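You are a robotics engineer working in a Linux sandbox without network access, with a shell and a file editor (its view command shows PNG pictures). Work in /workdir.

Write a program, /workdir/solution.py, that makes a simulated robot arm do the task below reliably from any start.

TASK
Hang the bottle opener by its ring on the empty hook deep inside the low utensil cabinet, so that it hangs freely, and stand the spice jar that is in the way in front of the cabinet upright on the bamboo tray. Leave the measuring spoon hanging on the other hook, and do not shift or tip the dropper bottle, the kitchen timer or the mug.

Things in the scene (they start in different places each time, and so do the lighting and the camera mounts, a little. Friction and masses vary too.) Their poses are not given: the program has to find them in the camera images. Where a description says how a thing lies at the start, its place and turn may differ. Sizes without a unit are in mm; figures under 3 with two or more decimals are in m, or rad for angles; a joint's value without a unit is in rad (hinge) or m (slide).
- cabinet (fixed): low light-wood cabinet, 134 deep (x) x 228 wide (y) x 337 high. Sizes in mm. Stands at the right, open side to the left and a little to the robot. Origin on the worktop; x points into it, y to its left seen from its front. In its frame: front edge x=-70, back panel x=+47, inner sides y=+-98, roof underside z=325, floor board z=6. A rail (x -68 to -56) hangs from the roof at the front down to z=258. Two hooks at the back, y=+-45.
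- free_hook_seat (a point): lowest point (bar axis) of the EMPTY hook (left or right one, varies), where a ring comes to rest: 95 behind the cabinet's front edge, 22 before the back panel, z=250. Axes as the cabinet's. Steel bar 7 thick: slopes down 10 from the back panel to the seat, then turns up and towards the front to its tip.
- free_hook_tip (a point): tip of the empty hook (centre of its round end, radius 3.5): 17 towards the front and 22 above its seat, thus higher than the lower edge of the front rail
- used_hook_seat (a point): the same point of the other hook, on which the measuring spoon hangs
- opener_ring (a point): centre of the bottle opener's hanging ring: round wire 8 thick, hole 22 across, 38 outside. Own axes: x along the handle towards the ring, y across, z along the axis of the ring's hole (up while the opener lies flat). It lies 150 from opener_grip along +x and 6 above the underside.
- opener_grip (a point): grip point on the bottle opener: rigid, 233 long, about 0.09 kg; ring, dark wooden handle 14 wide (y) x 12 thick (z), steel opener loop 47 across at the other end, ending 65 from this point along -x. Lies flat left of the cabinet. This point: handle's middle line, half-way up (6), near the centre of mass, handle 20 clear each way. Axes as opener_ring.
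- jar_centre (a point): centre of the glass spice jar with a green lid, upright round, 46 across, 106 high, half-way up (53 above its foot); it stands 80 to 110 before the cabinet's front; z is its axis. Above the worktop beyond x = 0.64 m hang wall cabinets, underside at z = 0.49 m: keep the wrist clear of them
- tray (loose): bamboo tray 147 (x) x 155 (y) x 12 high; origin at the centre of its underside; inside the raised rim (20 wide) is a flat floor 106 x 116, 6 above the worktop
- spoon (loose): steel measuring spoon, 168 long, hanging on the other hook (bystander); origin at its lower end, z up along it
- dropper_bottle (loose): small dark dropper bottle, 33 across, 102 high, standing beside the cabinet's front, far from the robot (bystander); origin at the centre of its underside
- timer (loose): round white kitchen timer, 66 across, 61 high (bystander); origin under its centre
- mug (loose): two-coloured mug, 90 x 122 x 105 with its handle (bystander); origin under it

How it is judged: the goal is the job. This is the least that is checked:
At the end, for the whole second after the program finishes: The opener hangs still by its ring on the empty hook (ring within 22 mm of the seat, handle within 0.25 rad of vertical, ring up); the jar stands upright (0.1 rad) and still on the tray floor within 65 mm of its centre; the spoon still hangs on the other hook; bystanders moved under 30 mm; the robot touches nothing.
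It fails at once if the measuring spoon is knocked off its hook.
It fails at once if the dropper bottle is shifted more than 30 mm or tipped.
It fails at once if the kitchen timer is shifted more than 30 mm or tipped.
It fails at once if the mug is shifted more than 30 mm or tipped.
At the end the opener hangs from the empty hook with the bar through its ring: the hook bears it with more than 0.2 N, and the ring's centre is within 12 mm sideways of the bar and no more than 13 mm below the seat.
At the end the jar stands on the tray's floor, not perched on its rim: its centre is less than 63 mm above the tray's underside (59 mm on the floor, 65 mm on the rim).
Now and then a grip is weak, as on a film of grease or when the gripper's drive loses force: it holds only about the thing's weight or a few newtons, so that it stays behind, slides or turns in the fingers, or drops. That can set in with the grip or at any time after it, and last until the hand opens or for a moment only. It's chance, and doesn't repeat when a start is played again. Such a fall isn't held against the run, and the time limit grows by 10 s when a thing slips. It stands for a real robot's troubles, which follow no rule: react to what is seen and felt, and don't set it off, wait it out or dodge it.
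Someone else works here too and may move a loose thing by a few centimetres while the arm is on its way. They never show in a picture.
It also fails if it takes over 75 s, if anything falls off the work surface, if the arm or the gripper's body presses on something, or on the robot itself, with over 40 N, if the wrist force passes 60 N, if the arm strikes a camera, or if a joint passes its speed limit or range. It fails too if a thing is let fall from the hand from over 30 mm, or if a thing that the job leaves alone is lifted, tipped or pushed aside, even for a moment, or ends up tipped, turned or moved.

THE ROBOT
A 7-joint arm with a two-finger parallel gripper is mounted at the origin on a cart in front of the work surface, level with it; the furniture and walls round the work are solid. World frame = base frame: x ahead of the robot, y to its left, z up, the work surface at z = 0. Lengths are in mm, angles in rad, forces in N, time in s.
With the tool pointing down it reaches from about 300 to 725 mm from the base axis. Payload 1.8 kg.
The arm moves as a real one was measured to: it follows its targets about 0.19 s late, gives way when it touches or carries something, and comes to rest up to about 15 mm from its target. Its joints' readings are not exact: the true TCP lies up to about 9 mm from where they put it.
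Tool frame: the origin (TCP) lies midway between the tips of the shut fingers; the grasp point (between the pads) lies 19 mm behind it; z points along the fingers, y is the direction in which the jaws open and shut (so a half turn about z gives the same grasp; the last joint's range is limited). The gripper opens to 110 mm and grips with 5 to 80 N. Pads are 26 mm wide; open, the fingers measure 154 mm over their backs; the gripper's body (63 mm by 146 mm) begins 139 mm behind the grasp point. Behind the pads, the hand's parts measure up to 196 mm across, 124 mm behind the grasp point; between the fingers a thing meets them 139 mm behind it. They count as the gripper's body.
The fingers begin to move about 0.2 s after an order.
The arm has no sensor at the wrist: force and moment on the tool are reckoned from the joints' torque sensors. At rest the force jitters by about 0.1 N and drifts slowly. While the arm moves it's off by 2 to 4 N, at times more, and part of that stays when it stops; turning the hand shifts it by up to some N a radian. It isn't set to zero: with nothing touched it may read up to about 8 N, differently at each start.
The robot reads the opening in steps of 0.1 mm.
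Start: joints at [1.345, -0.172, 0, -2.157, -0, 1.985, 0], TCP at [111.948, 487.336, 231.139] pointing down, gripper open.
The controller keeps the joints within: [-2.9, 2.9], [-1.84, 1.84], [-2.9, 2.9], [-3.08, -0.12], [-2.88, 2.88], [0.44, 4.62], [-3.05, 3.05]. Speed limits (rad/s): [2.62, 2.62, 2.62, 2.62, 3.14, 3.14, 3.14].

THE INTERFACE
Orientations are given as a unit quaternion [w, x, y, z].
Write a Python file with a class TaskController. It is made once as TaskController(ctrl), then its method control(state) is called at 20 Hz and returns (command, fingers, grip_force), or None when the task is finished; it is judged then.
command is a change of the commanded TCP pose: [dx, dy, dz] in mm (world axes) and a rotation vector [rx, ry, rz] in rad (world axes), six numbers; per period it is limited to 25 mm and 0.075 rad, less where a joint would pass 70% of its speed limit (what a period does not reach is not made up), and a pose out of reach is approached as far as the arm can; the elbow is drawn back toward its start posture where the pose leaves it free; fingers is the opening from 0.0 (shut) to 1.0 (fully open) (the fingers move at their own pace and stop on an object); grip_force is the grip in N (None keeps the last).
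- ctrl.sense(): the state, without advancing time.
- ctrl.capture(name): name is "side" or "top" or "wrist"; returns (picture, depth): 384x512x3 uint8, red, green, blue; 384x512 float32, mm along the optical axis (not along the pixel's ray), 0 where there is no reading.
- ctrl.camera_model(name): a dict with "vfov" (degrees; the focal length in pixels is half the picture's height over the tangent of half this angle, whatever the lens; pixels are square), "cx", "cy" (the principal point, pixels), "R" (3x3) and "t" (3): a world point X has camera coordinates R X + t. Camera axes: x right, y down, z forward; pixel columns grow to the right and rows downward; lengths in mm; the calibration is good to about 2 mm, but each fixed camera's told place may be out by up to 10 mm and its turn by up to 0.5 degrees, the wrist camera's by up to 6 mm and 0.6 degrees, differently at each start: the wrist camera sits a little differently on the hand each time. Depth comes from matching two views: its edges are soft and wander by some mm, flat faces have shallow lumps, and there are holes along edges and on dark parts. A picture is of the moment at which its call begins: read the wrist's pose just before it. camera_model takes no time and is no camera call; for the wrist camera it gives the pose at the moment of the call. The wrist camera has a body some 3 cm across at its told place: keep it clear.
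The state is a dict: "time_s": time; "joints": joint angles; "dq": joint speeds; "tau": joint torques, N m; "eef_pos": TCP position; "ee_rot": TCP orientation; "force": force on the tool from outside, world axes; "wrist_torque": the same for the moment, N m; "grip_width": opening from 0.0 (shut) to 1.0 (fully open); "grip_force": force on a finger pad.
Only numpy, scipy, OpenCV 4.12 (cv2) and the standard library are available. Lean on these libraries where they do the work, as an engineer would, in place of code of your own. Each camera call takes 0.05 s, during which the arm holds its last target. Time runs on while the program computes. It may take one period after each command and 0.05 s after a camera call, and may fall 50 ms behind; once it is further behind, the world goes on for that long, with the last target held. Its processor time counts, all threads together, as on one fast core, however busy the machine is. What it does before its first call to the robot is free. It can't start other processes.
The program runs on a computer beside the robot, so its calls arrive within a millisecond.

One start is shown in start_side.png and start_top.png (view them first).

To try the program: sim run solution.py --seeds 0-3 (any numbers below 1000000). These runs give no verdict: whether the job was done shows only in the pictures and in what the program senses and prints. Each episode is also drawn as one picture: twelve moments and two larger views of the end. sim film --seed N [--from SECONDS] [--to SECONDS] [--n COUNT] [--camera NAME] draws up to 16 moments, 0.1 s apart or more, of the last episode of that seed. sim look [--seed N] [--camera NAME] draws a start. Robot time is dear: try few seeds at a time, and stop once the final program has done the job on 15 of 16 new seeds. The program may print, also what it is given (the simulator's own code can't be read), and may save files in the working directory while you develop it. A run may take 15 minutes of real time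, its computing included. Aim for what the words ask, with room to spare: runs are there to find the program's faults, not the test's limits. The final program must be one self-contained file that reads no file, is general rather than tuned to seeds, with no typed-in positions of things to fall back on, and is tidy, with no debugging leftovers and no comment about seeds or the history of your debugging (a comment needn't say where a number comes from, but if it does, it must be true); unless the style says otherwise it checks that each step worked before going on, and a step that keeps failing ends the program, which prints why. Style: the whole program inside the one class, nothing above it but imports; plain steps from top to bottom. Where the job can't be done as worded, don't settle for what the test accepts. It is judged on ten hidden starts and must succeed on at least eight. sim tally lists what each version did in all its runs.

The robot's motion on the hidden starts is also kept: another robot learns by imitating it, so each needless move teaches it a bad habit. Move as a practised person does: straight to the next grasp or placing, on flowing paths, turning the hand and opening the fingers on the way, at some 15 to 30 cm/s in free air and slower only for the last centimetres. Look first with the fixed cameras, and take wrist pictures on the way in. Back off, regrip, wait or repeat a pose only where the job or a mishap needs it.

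```bash
cd /workdir; ls -la; sim --help; nproc; python3 -V
```

View /workdir/start_side.png

View /workdir/start_top.png

```text
total 684
drwxr-xr-x  3 agent agent   4096 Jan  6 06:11 .
drwxr-xr-x 23 root  root    4096 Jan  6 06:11 ..
drwxr-xr-x  2 agent agent   4096 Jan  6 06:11 pics
-rw-r--r--  1 agent agent 350029 Jan  1  1970 start_side.png
-rw-r--r--  1 agent agent 332881 Jan  1  1970 start_top.png
usage: sim [-h] {run,look,film,tally} ...

positional arguments:
  {run,look,film,tally}

options:
  -h, --help            show this help message and exit
4
Python 3.13.15
```

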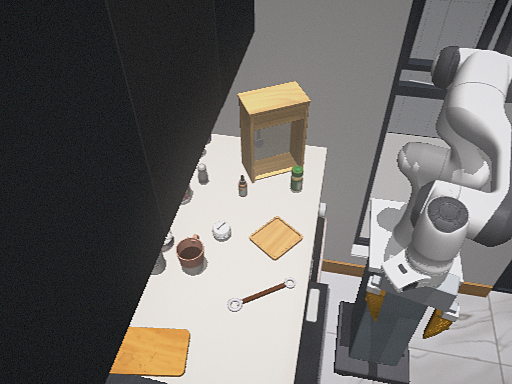

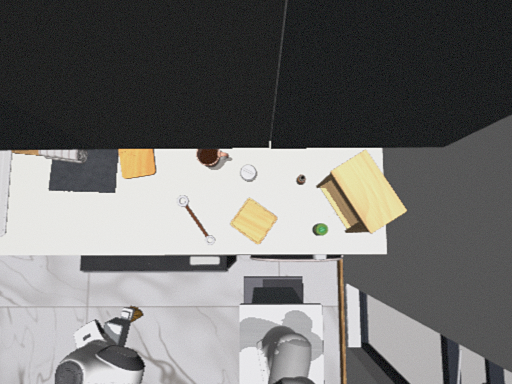

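```bash
cd /workdir; for c in run look film tally; do sim $c --help; done; ls pics; python3 -c "import numpy,scipy,cv2;print(numpy.__version__,scipy.__version__,cv2.__version__)"; python3 -c "import matplotlib"; pip list 2>/dev/null
```

```text
usage: sim run [-h] [--seeds SEEDS] [--film] program

positional arguments:
  program

options:
  -h, --help     show this help message and exit
  --seeds SEEDS
  --film
usage: sim look [-h] [--seed SEED] [--camera CAMERA]

options:
  -h, --help       show this help message and exit
  --seed SEED
  --camera CAMERA
usage: sim film [-h] [--seed SEED] [--from START] [--to STOP] [--n N]
                [--camera CAMERA]

options:
  -h, --help       show this help message and exit
  --seed SEED
  --from START
  --to STOP
  --n N
  --camera CAMERA
usage: sim tally [-h] [program]

positional arguments:
  program

options:
  -h, --help  show this help message and exit
2.3.5 1.16.1 4.12.0
Traceback (most recent call last):
  File "<string>", line 1, in <module>
    import matplotlib
ModuleNotFoundError: No module named 'matplotlib'
```

```bash
cd /workdir; mkdir -p dev data; cat > dev/grab.py <<'E'
import numpy as np, pickle, os, time
class TaskController:
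    def __init__(s, ctrl):
        s.c=ctrl
    def control(s, st):
        d={'st':st}
        for n in ('side','top','wrist'):
            m=s.c.camera_model(n)
            d[n]=(m,)+tuple(s.c.capture(n))
        k=len(os.listdir('/workdir/data'))
        pickle.dump(d,open('/workdir/data/g%03d.pkl'%k,'wb'))
        print(k,st,[d[n][0] for n in ('side','top','wrist')])
        return None
E
time sim run dev/grab.py --seeds 0-7 | cut -c1-400 | head -60; ls data pics
```

```text
seed 0: ran (1.45 s)
  peaks (forces smoothed over 0.04 s; joint_speed as a share of its limit): {'wrist_N': 0.04, 'joint_speed': 0.0}
  printed:
    0 {'time_s': 0.0, 'joints': array([ 1.34498895e+00, -1.72597918e-01, -7.93773872e-04, -2.15582749e+00,
            7.90327587e-08,  1.98525686e+00,  1.95486621e-05]), 'dq': array([-2.72864836e-03, -4.89422246e-04, -1.85273289e-03,  2.75093440e-04,
            1.28945709e-03,  3.95018145e-03,  6.88364501e-05]), 'tau': array([  1.00009044, -28.72242675,   0.84691062,  25.80176702,
             1.21239806,   2.17296185,  -0.16766543]), 'eef_pos': array([112.4444963 , 487.78717964, 232.01244365]), 'ee_rot': array([-6.84485299e-04,  7.82519432e-01,  6.22625333e-01,  7.50699914e-04]), 'force': array([ 2.10255577,  2.43826406, -3.98184525]), 'wrist_torque': array([ 0.32229564, -0.54230611, -0.1631305 ]), 'grip_force': 0.0, 'grip_width': 0.9995294117647058} [{'vfov': 46.548919972
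           [-0.14866685,  0.71015286, -0.68817228],
           [ 0.14988666, -0.67168329, -0.72551743]]), 't': array([ 564.18526671,  138.34239101, 1552.63472321])}, {'vfov': 54.881225232934575, 'cx': 255.1085056982403, 'cy': 190.68073938527377, 'R': array([[-1.93721147e-04, -9.99998705e-01,  1.59752644e-03],
           [-9.92592455e-01, -1.79995315e-06, -1.21491635e-01],
           [ 1.21491481e-01, -1.60922820e-03, -9.92591170e-01]]), 't': array([ 111.4534589 ,  598.6692219 , 1416.77033605])}, {'vfov': 63.427296306017446, 'cx': 257.17733194641096, 'cy': 190.96984504302043, 'R': array([[ 0.9745929 , -0.22398134,  0.00101839],
           [-0.2182027 , -0.94840276,  0.23004303],
           [-0.0505595 , -0.22442052, -0.97317993]]), 't': array([-18.04210784, 457.48370591, 574.81663989])}]
seed 1: ran (1.45 s)
  peaks (forces smoothed over 0.04 s; joint_speed as a share of its limit): {'wrist_N': 0.04, 'joint_speed': 0.0}
  printed:
    2 {'time_s': 0.0, 'joints': array([ 1.34500135e+00, -1.72586551e-01, -8.11071007e-04, -2.15583984e+00,
            3.58273779e-06,  1.98528967e+00, -4.96684283e-06]), 'dq': array([-0.002357  ,  0.00045444,  0.00299618,  0.00247377,  0.00160849,
            0.00202102,  0.00079697]), 'tau': array([  0.57621568, -26.99018736,   0.49118011,  26.19622486,
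             0.75700605,   3.1981013 ,  -0.14383907]), 'eef_pos': array([112.44662389, 487.79182797, 232.00381613]), 'ee_rot': array([-6.89718775e-04,  7.82513680e-01,  6.22632555e-01,  7.52346243e-04]), 'force': array([-0.07972894, -3.46727708, -1.05760677]), 'wrist_torque': array([-0.16680489,  0.03784604, -0.13283652]), 'grip_force': 0.0, 'grip_width': 0.9995294117647058} [{'vfov': 46.548919972
           [-0.13808006,  0.71805889, -0.68214758],
           [ 0.13360268, -0.66894572, -0.73120582]]), 't': array([ 560.02867341,  134.2710091 , 1580.23305542])}, {'vfov': 54.881225232934575, 'cx': 255.1085056982403, 'cy': 190.68073938527377, 'R': array([[-0.01908483, -0.99981567,  0.00209426],
           [-0.995064  ,  0.01879002, -0.09744014],
           [ 0.09738283, -0.00394355, -0.99523918]]), 't': array([ 109.41096357,  556.28799542, 1423.97287576])}, {'vfov': 63.427296306017446, 'cx': 257.17733194641096, 'cy': 190.96984504302043, 'R': array([[ 0.9745929 , -0.22398134,  0.00101839],
           [-0.2182027 , -0.94840276,  0.23004303],
           [-0.0505595 , -0.22442052, -0.97317993]]), 't': array([-18.04625401, 457.48535625, 574.80852129])}]
seed 2: ran (1.45 s)
  peaks (forces smoothed over 0.04 s; joint_speed as a share of its limit): {'wrist_N': 0.04, 'joint_speed': 0.0}
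  printed:
    1 {'time_s': 0.0, 'joints': array([ 1.34501805e+00, -1.72586126e-01, -8.03093877e-04, -2.15582865e+00,
           -9.91146695e-06,  1.98529962e+00,  3.29903794e-06]), 'dq': array([ 1.39719121e-03,  1.46847716e-03,  1.77520361e-03, -1.57775823e-03,
            1.29474213e-03,  7.24216758e-04,  1.13438643e-05]), 'tau': array([ 8.09504318e-02, -2.85289164e+01,  2.32247348e-02,  2.66769167e+01,
            4.90519204e-01,  2.89357285e+00, -4.88635789e-02]), 'eef_pos': array([112.44034926, 487.80168216, 232.00978539]), 'ee_rot': array([-6.90809827e-04,  7.82506914e-01,  6.22641043e-01,  7.64714018e-04]), 'force': array([-0.1715327 , -0.38165638, -3.72124404]), 'wrist_torque': array([ 0.10608759,  0.2709723 , -0.03448117]), 'grip_force': 0.0, 'grip_width': 0.9995294117647058} [{'vfov': 46.
           [-0.14137919,  0.72352404, -0.67566625],
           [ 0.15756456, -0.65737503, -0.7369067 ]]), 't': array([ 605.66267846,  121.42089387, 1560.66342299])}, {'vfov': 54.881225232934575, 'cx': 255.1085056982403, 'cy': 190.68073938527377, 'R': array([[-0.02989309, -0.9995256 , -0.00741423],
           [-0.99233054,  0.03056636, -0.11977392],
           [ 0.11994372,  0.00377695, -0.99277351]]), 't': array([ 118.38445146,  580.91213864, 1444.48996108])}, {'vfov': 63.427296306017446, 'cx': 257.17733194641096, 'cy': 190.96984504302043, 'R': array([[ 0.9745929 , -0.22398134,  0.00101839],
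           [-0.2182027 , -0.94840276,  0.23004303],
           [-0.0505595 , -0.22442052, -0.97317993]]), 't': array([-18.04381871, 457.50087967, 574.79918582])}]
seed 3: ran (1.45 s)
  peaks (forces smoothed over 0.04 s; joint_speed as a share of its limit): {'wrist_N': 0.04, 'joint_speed': 0.0}
  printed:
    3 {'time_s': 0.0, 'joints': array([ 1.34500602e+00, -1.72588358e-01, -8.15481954e-04, -2.15583006e+00,
            2.02759073e-05,  1.98528313e+00,  7.21006784e-06]), 'dq': array([ 7.05501808e-05,  1.97007738e-03, -2.49439700e-04, -9.86011175e-04,
            6.34234345e-05, -1.45454211e-03, -3.20090556e-04]), 'tau': array([  0.78542774, -25.97142657,   0.68165506,  23.77842323,
             0.91851113,   2.17737537,  -0.05068134]), 'eef_pos': array([112.44225135, 487.79496872, 232.00877292]), 'ee_rot': array([-6.97573679e-04,  7.82519457e-01,  6.22625289e-01,  7.49322755e-04]), 'force': array([1.49832145, 0.75231998, 1.62113933]), 'wrist_torque': array([ 0.10650247, -0.12551533, -0.04796143]), 'grip_force': 0.0, 'grip_width': 0.9995294117647058} [{'vfov': 46.548919972040
           [-0.20133725,  0.70694253, -0.67800853],
           [ 0.16100768, -0.65888302, -0.73481269]]), 't': array([ 577.81310295,  157.58810879, 1559.97849046])}, {'vfov': 54.881225232934575, 'cx': 255.1085056982403, 'cy': 190.68073938527377, 'R': array([[-1.22994052e-02, -9.99922906e-01, -1.70482475e-03],
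           [-9.94422684e-01,  1.24103199e-02, -1.04735425e-01],
           [ 1.04748508e-01,  4.07132963e-04, -9.94498660e-01]]), 't': array([ 102.67103087,  574.94835768, 1446.14351689])}, {'vfov': 63.427296306017446, 'cx': 257.17733194641096, 'cy': 190.96984504302043, 'R': array([[ 0.9745929 , -0.22398134,  0.00101839],
           [-0.2182027 , -0.94840276,  0.23004303],
           [-0.0505595 , -0.22442052, -0.97317993]]), 't': array([-18.04215256, 457.48798566, 574.81297105])}]
seed 4: ran (1.45 s)
  peaks (forces smoothed over 0.04 s; joint_speed as a share of its limit): {'wrist_N': 0.04, 'joint_speed': 0.0}
  printed:
    5 {'time_s': 0.0, 'joints': array([ 1.34500428e+00, -1.72586029e-01, -8.06596282e-04, -2.15582011e+00,
            6.17000548e-06,  1.98528229e+00, -1.97052201e-05]), 'dq': array([-0.00092195, -0.00056546, -0.00091468,  0.00087449,  0.00103818,
           -0.00041725, -0.00032668]), 'tau': array([ -1.75554869, -27.24664506,  -1.82034596,  26.0066767 ,
            -0.22488599,   3.15080543,  -0.28732625]), 'eef_pos': array([112.44371093, 487.79844126, 232.01224173]), 'ee_rot': array([-6.94022676e-04,  7.82507128e-01,  6.22640779e-01,  7.56476247e-04]), 'force': array([-4.58900509, -1.07366876, -0.99157233]), 'wrist_torque': array([-0.1016526 ,  0.7117077 , -0.25927166]), 'grip_force': 0.0, 'grip_width': 0.9995294117647058} [{'vfov': 46.548919972
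           [-0.19568761,  0.69871021, -0.68812092],
data:
g000.pkl
g001.pkl
g002.pkl
g003.pkl
g004.pkl
g005.pkl
g006.pkl
g007.pkl

pics:

real	0m28.959s
user	0m0.052s
sys	0m0.042s
```

```bash
cd /workdir; cat > dev/v.py <<'E'
import pickle,numpy as np,cv2,glob
np.set_printoptions(precision=3,suppress=True)
def cloud(m,d):
    f=192/np.tan(np.radians(m['vfov'])/2)
    v,u=np.mgrid[:384,:512]
    P=np.stack([(u-m['cx'])/f*d,(v-m['cy'])/f*d,d],-1)
    return (P-m['t'])@m['R']
if __name__=='__main__':
  D=[pickle.load(open(f,'rb')) for f in sorted(glob.glob('data/g*.pkl'))]
  for n in('side','top','wrist'):
    m=D[0][n][0];print(n,m,-m['R'].T@m['t'])
  from scipy.spatial.transform import Rotation as R
  st=D[0]['st'];Rt=R.from_quat(st['ee_rot'],scalar_first=True).as_matrix();m=D[0]['wrist'][0]
  print(Rt);print('cam in tool',Rt.T@(-m['R'].T@m['t']-st['eef_pos']));print(Rt.T@m['R'].T)
  ims=[cv2.resize(d['top'][1][130:270,150:430],None,fx=3,fy=3,interpolation=cv2.INTER_CUBIC) for d in D]
  cv2.imwrite('dev/top.png',np.vstack([np.hstack(ims[i:i+2]) for i in range(0,8,2)])[...,::-1])
  ims=[cv2.resize(d['side'][1][60:350,150:350],None,fx=2.5,fy=2.5,interpolation=cv2.INTER_CUBIC) for d in D]
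  cv2.imwrite('dev/side.png',np.vstack([np.hstack(ims[i:i+4]) for i in range(0,8,4)])[...,::-1])
  d=D[0];rows=[]
  for n in('side','top','wrist'):
    P=cloud(d[n][0],d[n][2]);z=cv2.applyColorMap(np.clip((P[...,2]+20)*2,0,255).astype('u1'),cv2.COLORMAP_TURBO);z[d[n][2]==0]=0
    rows.append(np.hstack([d[n][1][...,::-1],z]))
  cv2.imwrite('dev/d.png',cv2.resize(np.vstack(rows),None,fx=1.5,fy=1.5,interpolation=0))
E
python3 dev/v.py
```

View /workdir/dev/top.png

View /workdir/dev/side.png

View /workdir/dev/d.png

```text
side {'vfov': 46.54891997204028, 'cx': 254.04291082902984, 'cy': 193.45646608808565, 'R': array([[-0.977, -0.211, -0.007],
       [-0.149,  0.71 , -0.688],
       [ 0.15 , -0.672, -0.726]]), 't': array([ 564.185,  138.342, 1552.635])} [ 339.317 1063.682 1225.382]
top {'vfov': 54.881225232934575, 'cx': 255.1085056982403, 'cy': 190.68073938527377, 'R': array([[-0.   , -1.   ,  0.002],
       [-0.993, -0.   , -0.121],
       [ 0.121, -0.002, -0.993]]), 't': array([ 111.453,  598.669, 1416.77 ])} [ 422.131  113.734 1478.829]
wrist {'vfov': 63.427296306017446, 'cx': 257.17733194641096, 'cy': 190.96984504302043, 'R': array([[ 0.975, -0.224,  0.001],
       [-0.218, -0.948,  0.23 ],
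       [-0.051, -0.224, -0.973]]), 't': array([-18.042, 457.484, 574.817])} [146.47  558.838 454.177]
[[ 0.225  0.974  0.   ]
 [ 0.974 -0.225  0.002]
 [ 0.002 -0.    -1.   ]]
cam in tool [  77.33    17.162 -222.011]
[[ 0.001 -0.973 -0.232]
 [ 1.     0.     0.001]
 [-0.001 -0.232  0.973]]
```

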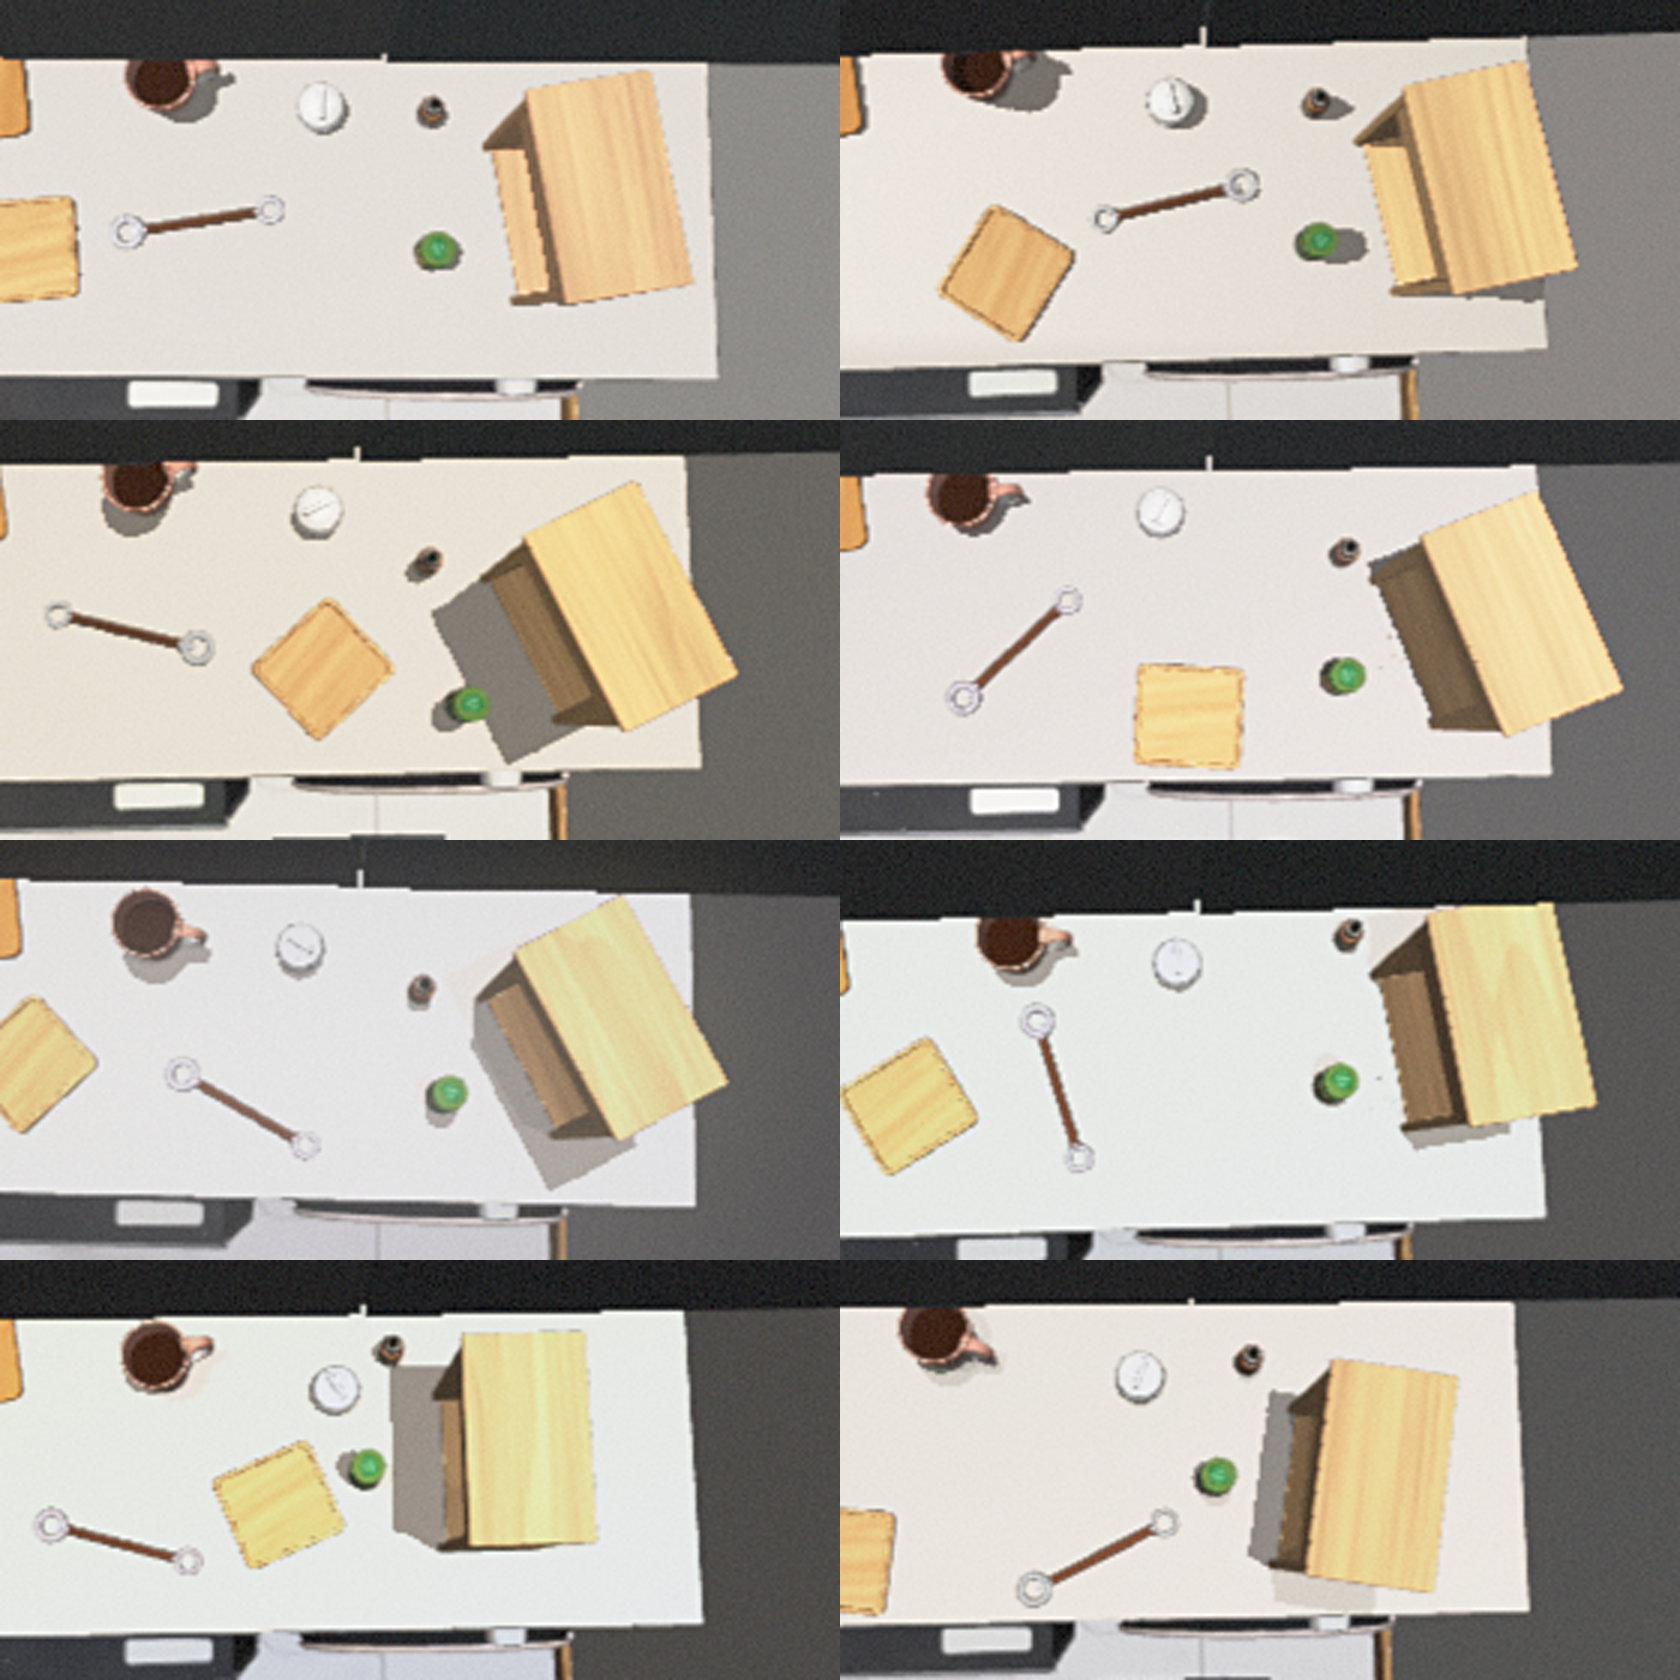

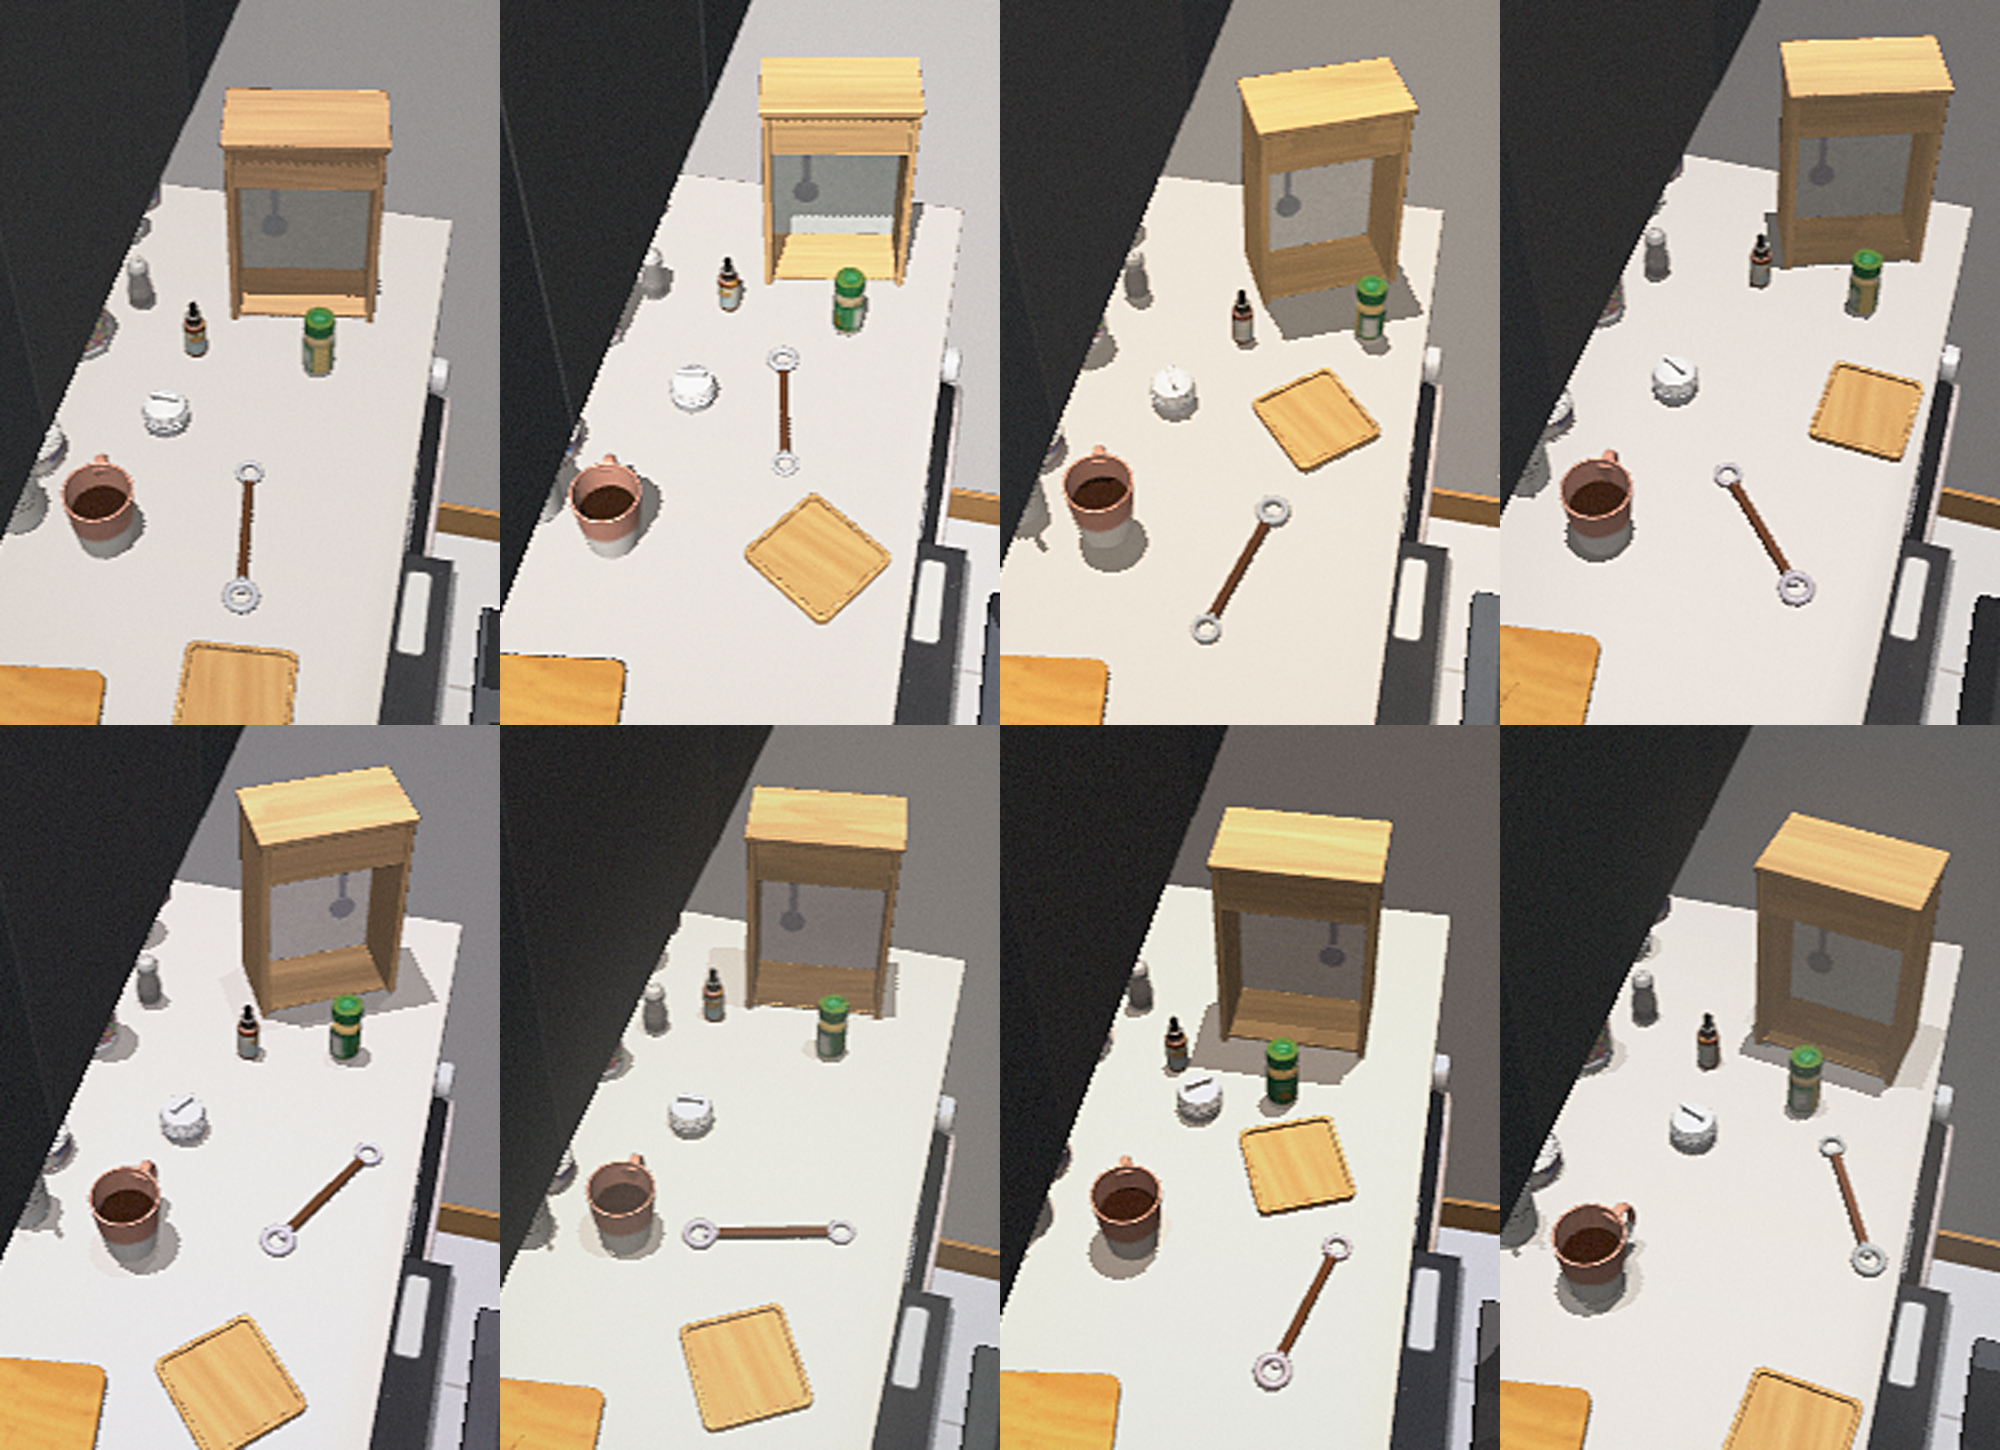

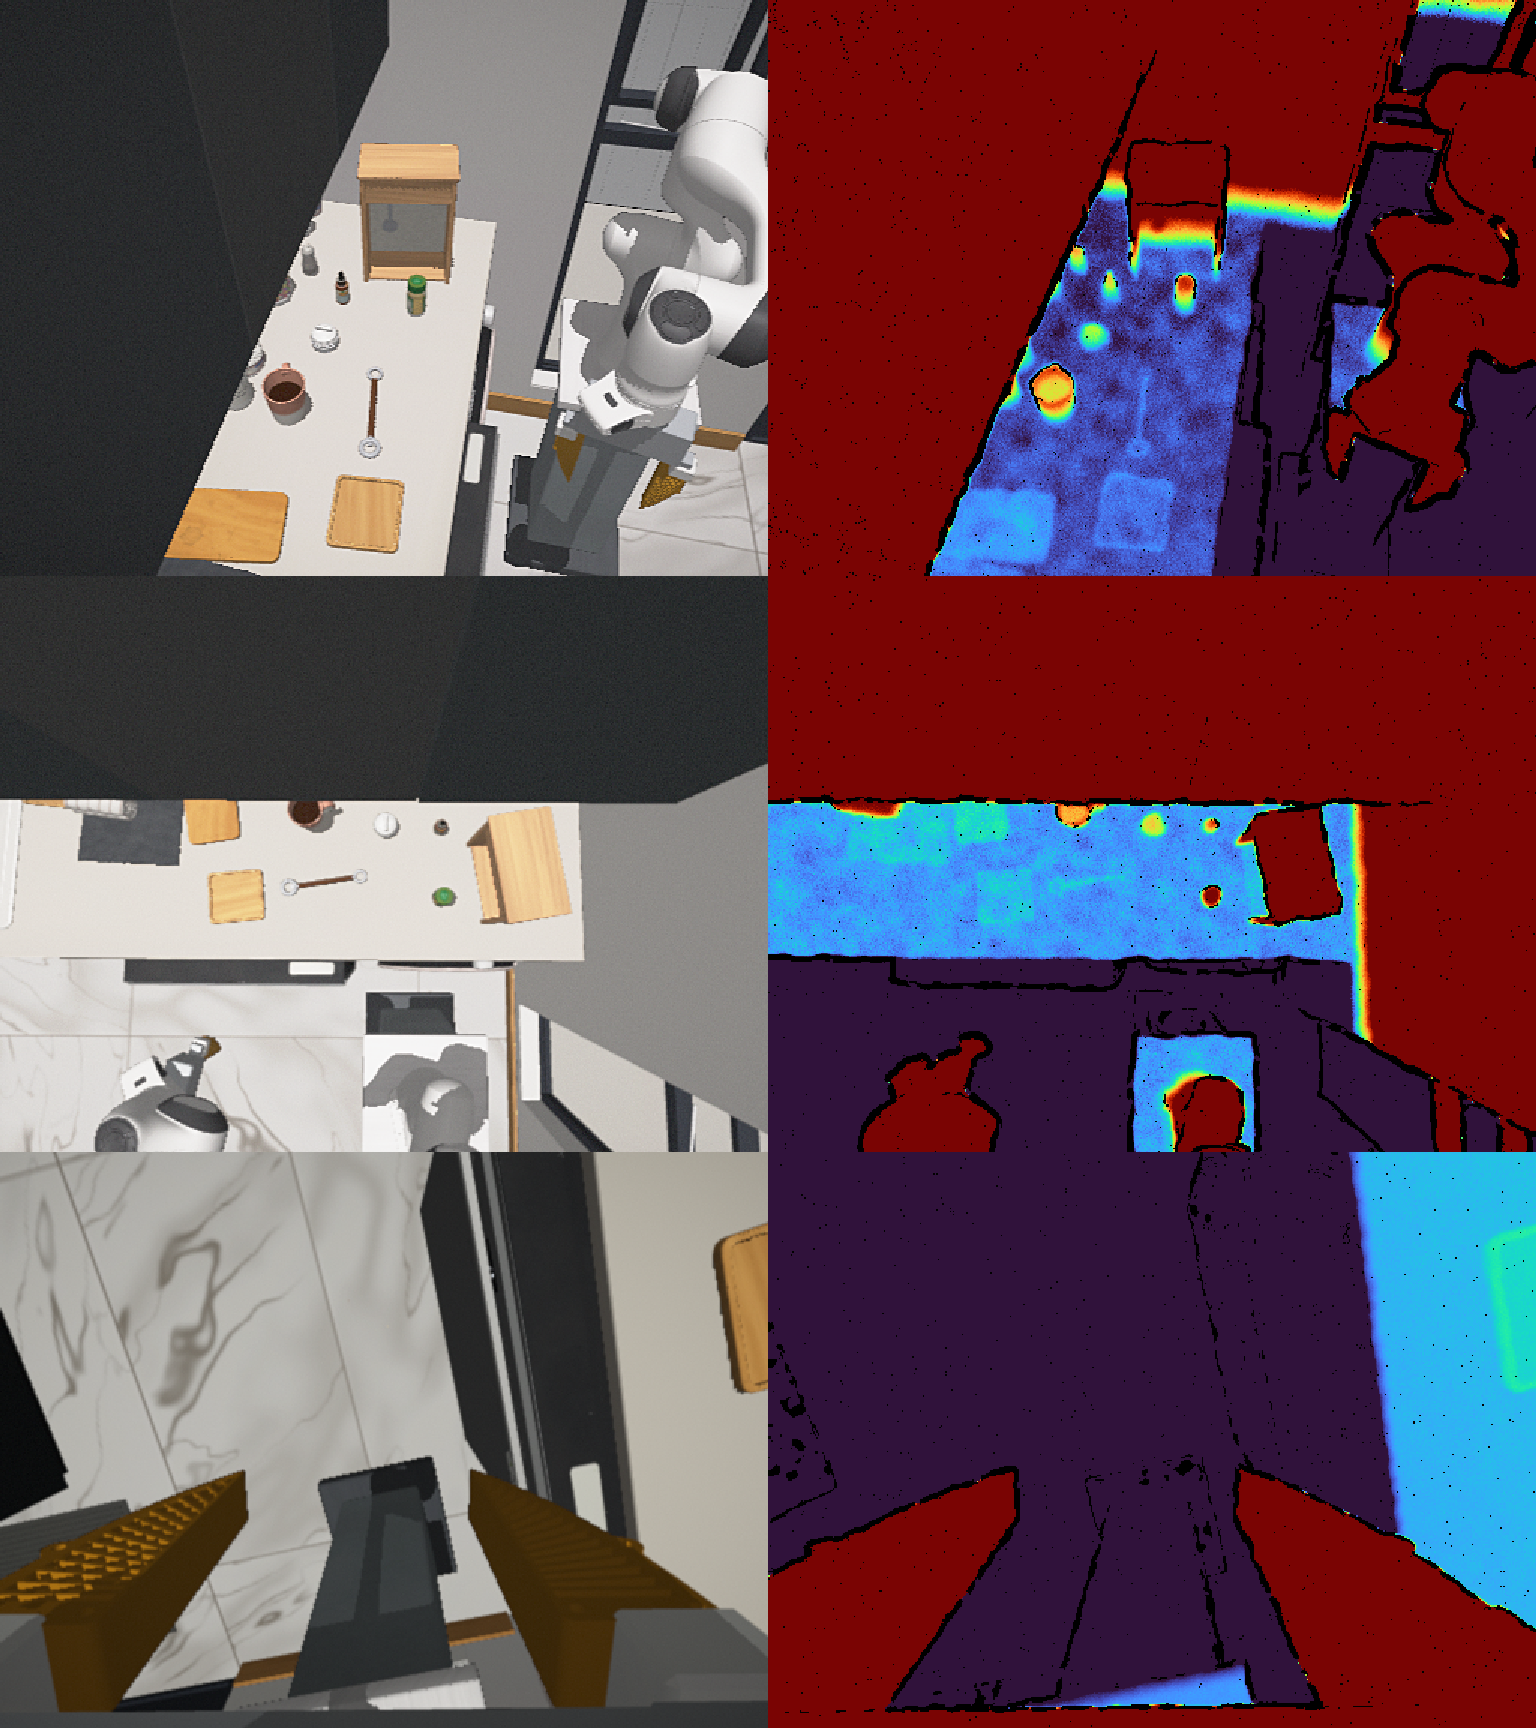

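```bash
cd /workdir; cat > dev/kin.py <<'E'
import numpy as np
from scipy.spatial.transform import Rotation as R
A=[0,0,0,82.5,-82.5,0,88];Dd=[333,0,316,0,384,0,0];AL=np.array([0,-1,1,1,-1,1,1])*np.pi/2
Q0=np.array([1.345,-0.172,0,-2.157,0,1.985,0])
LO=np.array([-2.9,-1.84,-2.9,-3.08,-2.88,.44,-3.05]);HI=np.array([2.9,1.84,2.9,-.12,2.88,4.62,3.05])
def frames(q):
    T=np.eye(4);o=[]
    for a,d,al,t in zip(A,Dd,AL,q):
        ca,sa,c,s=np.cos(al),np.sin(al),np.cos(t),np.sin(t)
        T=T@np.array([[c,-s,0,a],[s*ca,c*ca,-sa,-sa*d],[s*sa,c*sa,ca,ca*d],[0,0,0,1]]);o.append(T)
    return o
if __name__=='__main__':
    import pickle
    np.set_printoptions(precision=3,suppress=True)
    st=pickle.load(open('data/g000.pkl','rb'))['st']
    T=frames(st['joints'])[-1];print(T)
    print(T[:3,:3].T@(st['eef_pos']-T[:3,3]),T[:3,:3].T@R.from_quat(st['ee_rot'],scalar_first=True).as_matrix())
E
python3 dev/kin.py
cat > dev/p1.py <<'E'
import sys;sys.path.insert(0,'dev')
from v import *
for f in sorted(glob.glob('data/g*.pkl')):
    d=pickle.load(open(f,'rb'));m,im,dep=d['top'];P=cloud(m,dep);hsv=cv2.cvtColor(im,cv2.COLOR_RGB2HSV)
    ws=(P[...,0]>300)&(P[...,0]<700)&(P[...,1]>-450)&(P[...,1]<700)&(dep>0)
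    z0=np.median(P[...,2][ws&(abs(P[...,2])<40)])
    roof=ws&(abs(P[...,2]-z0-337)<15)&(hsv[...,1]>60)
    r=cv2.minAreaRect(P[roof][:,:2].astype('f4'))
    g=ws&(hsv[...,0]>40)&(hsv[...,0]<80)&(hsv[...,1]>100)
    print(f,z0,np.median(P[roof][:,2]),r,np.median(P[g],0),hsv[g].mean(0))
E
python3 dev/p1.py
```

```text
[[  0.225   0.974   0.    112.332]
 [  0.974  -0.225   0.002 487.088]
 [  0.002  -0.     -1.    580.312]
 [  0.      0.      0.      1.   ]]
[  0.   -0.  348.3] [[ 1.  0.  0.]
 [-0.  1. -0.]
 [-0.  0.  1.]]
data/g000.pkl 6.080402569742437 341.4704974442814 ((564.4984130859375, -9.088043212890625), (527.1357421875, 232.38218688964844), 88.00117492675781) [506.453 -36.468 107.328] [ 52.181 117.66  146.053]
data/g001.pkl 6.8710622967959365 341.21930185819497 ((559.9121704101562, 59.87249755859375), (791.91943359375, 236.4351806640625), 86.85102844238281) [ 506.99  -103.798  109.197] [ 57.286 121.243  96.014]
data/g002.pkl -0.37320753948764723 332.41437221832206 ((618.1177978515625, -49.33270263671875), (641.2925415039062, 217.1492919921875), 61.1358528137207) [423.552 -88.551 101.135] [ 51.304 121.663 144.185]
data/g003.pkl 3.4489325223793026 342.98019328398885 ((542.691162109375, 58.91497802734375), (896.7119140625, 245.67965698242188), 87.72005462646484) [ 473.054 -139.914  109.634] [ 53.163 116.891 155.62 ]
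data/g004.pkl 0.2742529799203694 339.0288788682499 ((554.2474365234375, -234.47048950195312), (220.73948669433594, 135.9300537109375), 29.8920955657959) [ 645.665  -87.498 1036.48 ] [ 66.357 115.5    74.714]
data/g005.pkl -3.836057256613126 330.7248196479071 ((567.5848388671875, -274.2193908691406), (222.72686767578125, 135.96975708007812), 7.870996952056885) [ 517.31  -128.514  101.832] [ 56.379 122.235 117.167]
data/g006.pkl -11.181645958128923 325.77024301281 ((552.4539184570312, -131.00762939453125), (225.10935974121094, 131.50453186035156), 0.7406107187271118) [644.741  24.25  497.464] [ 58.25  122.767  93.131]
data/g007.pkl 4.379845741611279 339.0433862819136 ((552.5901489257812, 144.37252807617188), (731.4388427734375, 219.104248046875), 81.3344955444336) [530.184  -2.645 104.891] [ 57.053 120.542 113.473]
```

```bash
cd /workdir; mkdir -p logs; cat > dev/ex1.py <<'E'
import numpy as np, pickle, os, cv2
from scipy.spatial.transform import Rotation as R
def cloud(m,d):
    f=192/np.tan(np.radians(m['vfov'])/2)
    v,u=np.mgrid[:384,:512]
    P=np.stack([(u-m['cx'])/f*d,(v-m['cy'])/f*d,d],-1)
    return (P-m['t'])@m['R']
def rot(yaw,lean):
    return R.from_euler('ZYX',[yaw,-lean,np.pi])
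class TaskController:
    def __init__(s, ctrl):
        s.c=ctrl;s.g=s.run();s.log=[];s.pics=[]
    def control(s, st):
        s.st=st
        r=next(s.g,None)
        if r is None: pickle.dump((s.log,s.pics),open('/workdir/logs/ex1.pkl','wb'))
        else: s.log.append((st,s.p.copy(),s.r.as_quat(),s.f))
        return r
    def cap(s,n='wrist'):
        st=s.c.sense();m=s.c.camera_model(n);s.pics.append((n,st,m)+tuple(s.c.capture(n)));return s.pics[-1]
    def go(s,p,yaw,lean,T,hold=1.0,cap=False):
        a=s.x.copy();b=np.r_[p,yaw,lean];n=int(T*20)
        for i in range(1,n+int(hold*20)+1):
            u=min(i/n,1);u=u**3*(10-15*u+6*u*u);s.x=a+(b-a)*u
            r=rot(*s.x[3:]);c=np.r_[s.x[:3]-s.p,(r*s.r.inv()).as_rotvec()];s.p=s.x[:3].copy();s.r=r
            if cap and i==int(n*.65): s.cap()
            yield c,s.f,40
    def run(s):
        st=s.st;s.p=st['eef_pos'].copy();s.r=R.from_quat(st['ee_rot'],scalar_first=True);s.f=1
        M=s.r.as_matrix();s.x=np.r_[s.p,np.arctan2(M[1,0],M[0,0]),0]
        s.cap('top');s.cap('side');s.cap()
        cy=np.radians(-90+12);cab=np.array([545,-270,0.]);ex=np.array([np.cos(cy),np.sin(cy),0])
        jar=np.array([506,-36,0.])
        s.f=.7
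        yield from s.go([490,0,200],cy+np.pi,0,2.8,cap=True);s.cap()
        yield from s.go([495,-20,150],cy+np.pi,0,.8);s.cap()
        s.f=.3
        yield from s.go([520,270,160],-1.4,0,4.2);s.cap()
        yield from s.go([520,270,60],-1.4,0,1.0);s.cap()
        for i in range(3): yield from s.go([520+2*i+2,270,60],-1.4,0,.1,.6)
        s.f=.12
        yield from s.go([500,100,200],cy,.6,2.0);s.cap()
        yield from s.go([500,0,170],cy,1.45,2.0);s.cap()
        yield from s.go([510,-60,190],cy,.75,2.0);s.cap();s.cap('side');s.cap('top')
E
python3 - <<'E'
import sys;sys.path.insert(0,'/workdir/dev')
from v import *
d=pickle.load(open('/workdir/data/g000.pkl','rb'));m,im,dep=d['top'];P=cloud(m,dep)
roof=(P[...,0]>300)&(P[...,0]<700)&(P[...,1]>-450)&(P[...,1]<0)&(abs(P[...,2]-341)<10)
print(cv2.minAreaRect(P[roof][:,:2].astype('f4')),P[130+220//3,150+200//3])
E
```

```text
((496.8283386230469, -266.10711669921875), (317.17913818359375, 387.2147521972656), 89.26226806640625) [551.874 266.53   16.532]
```

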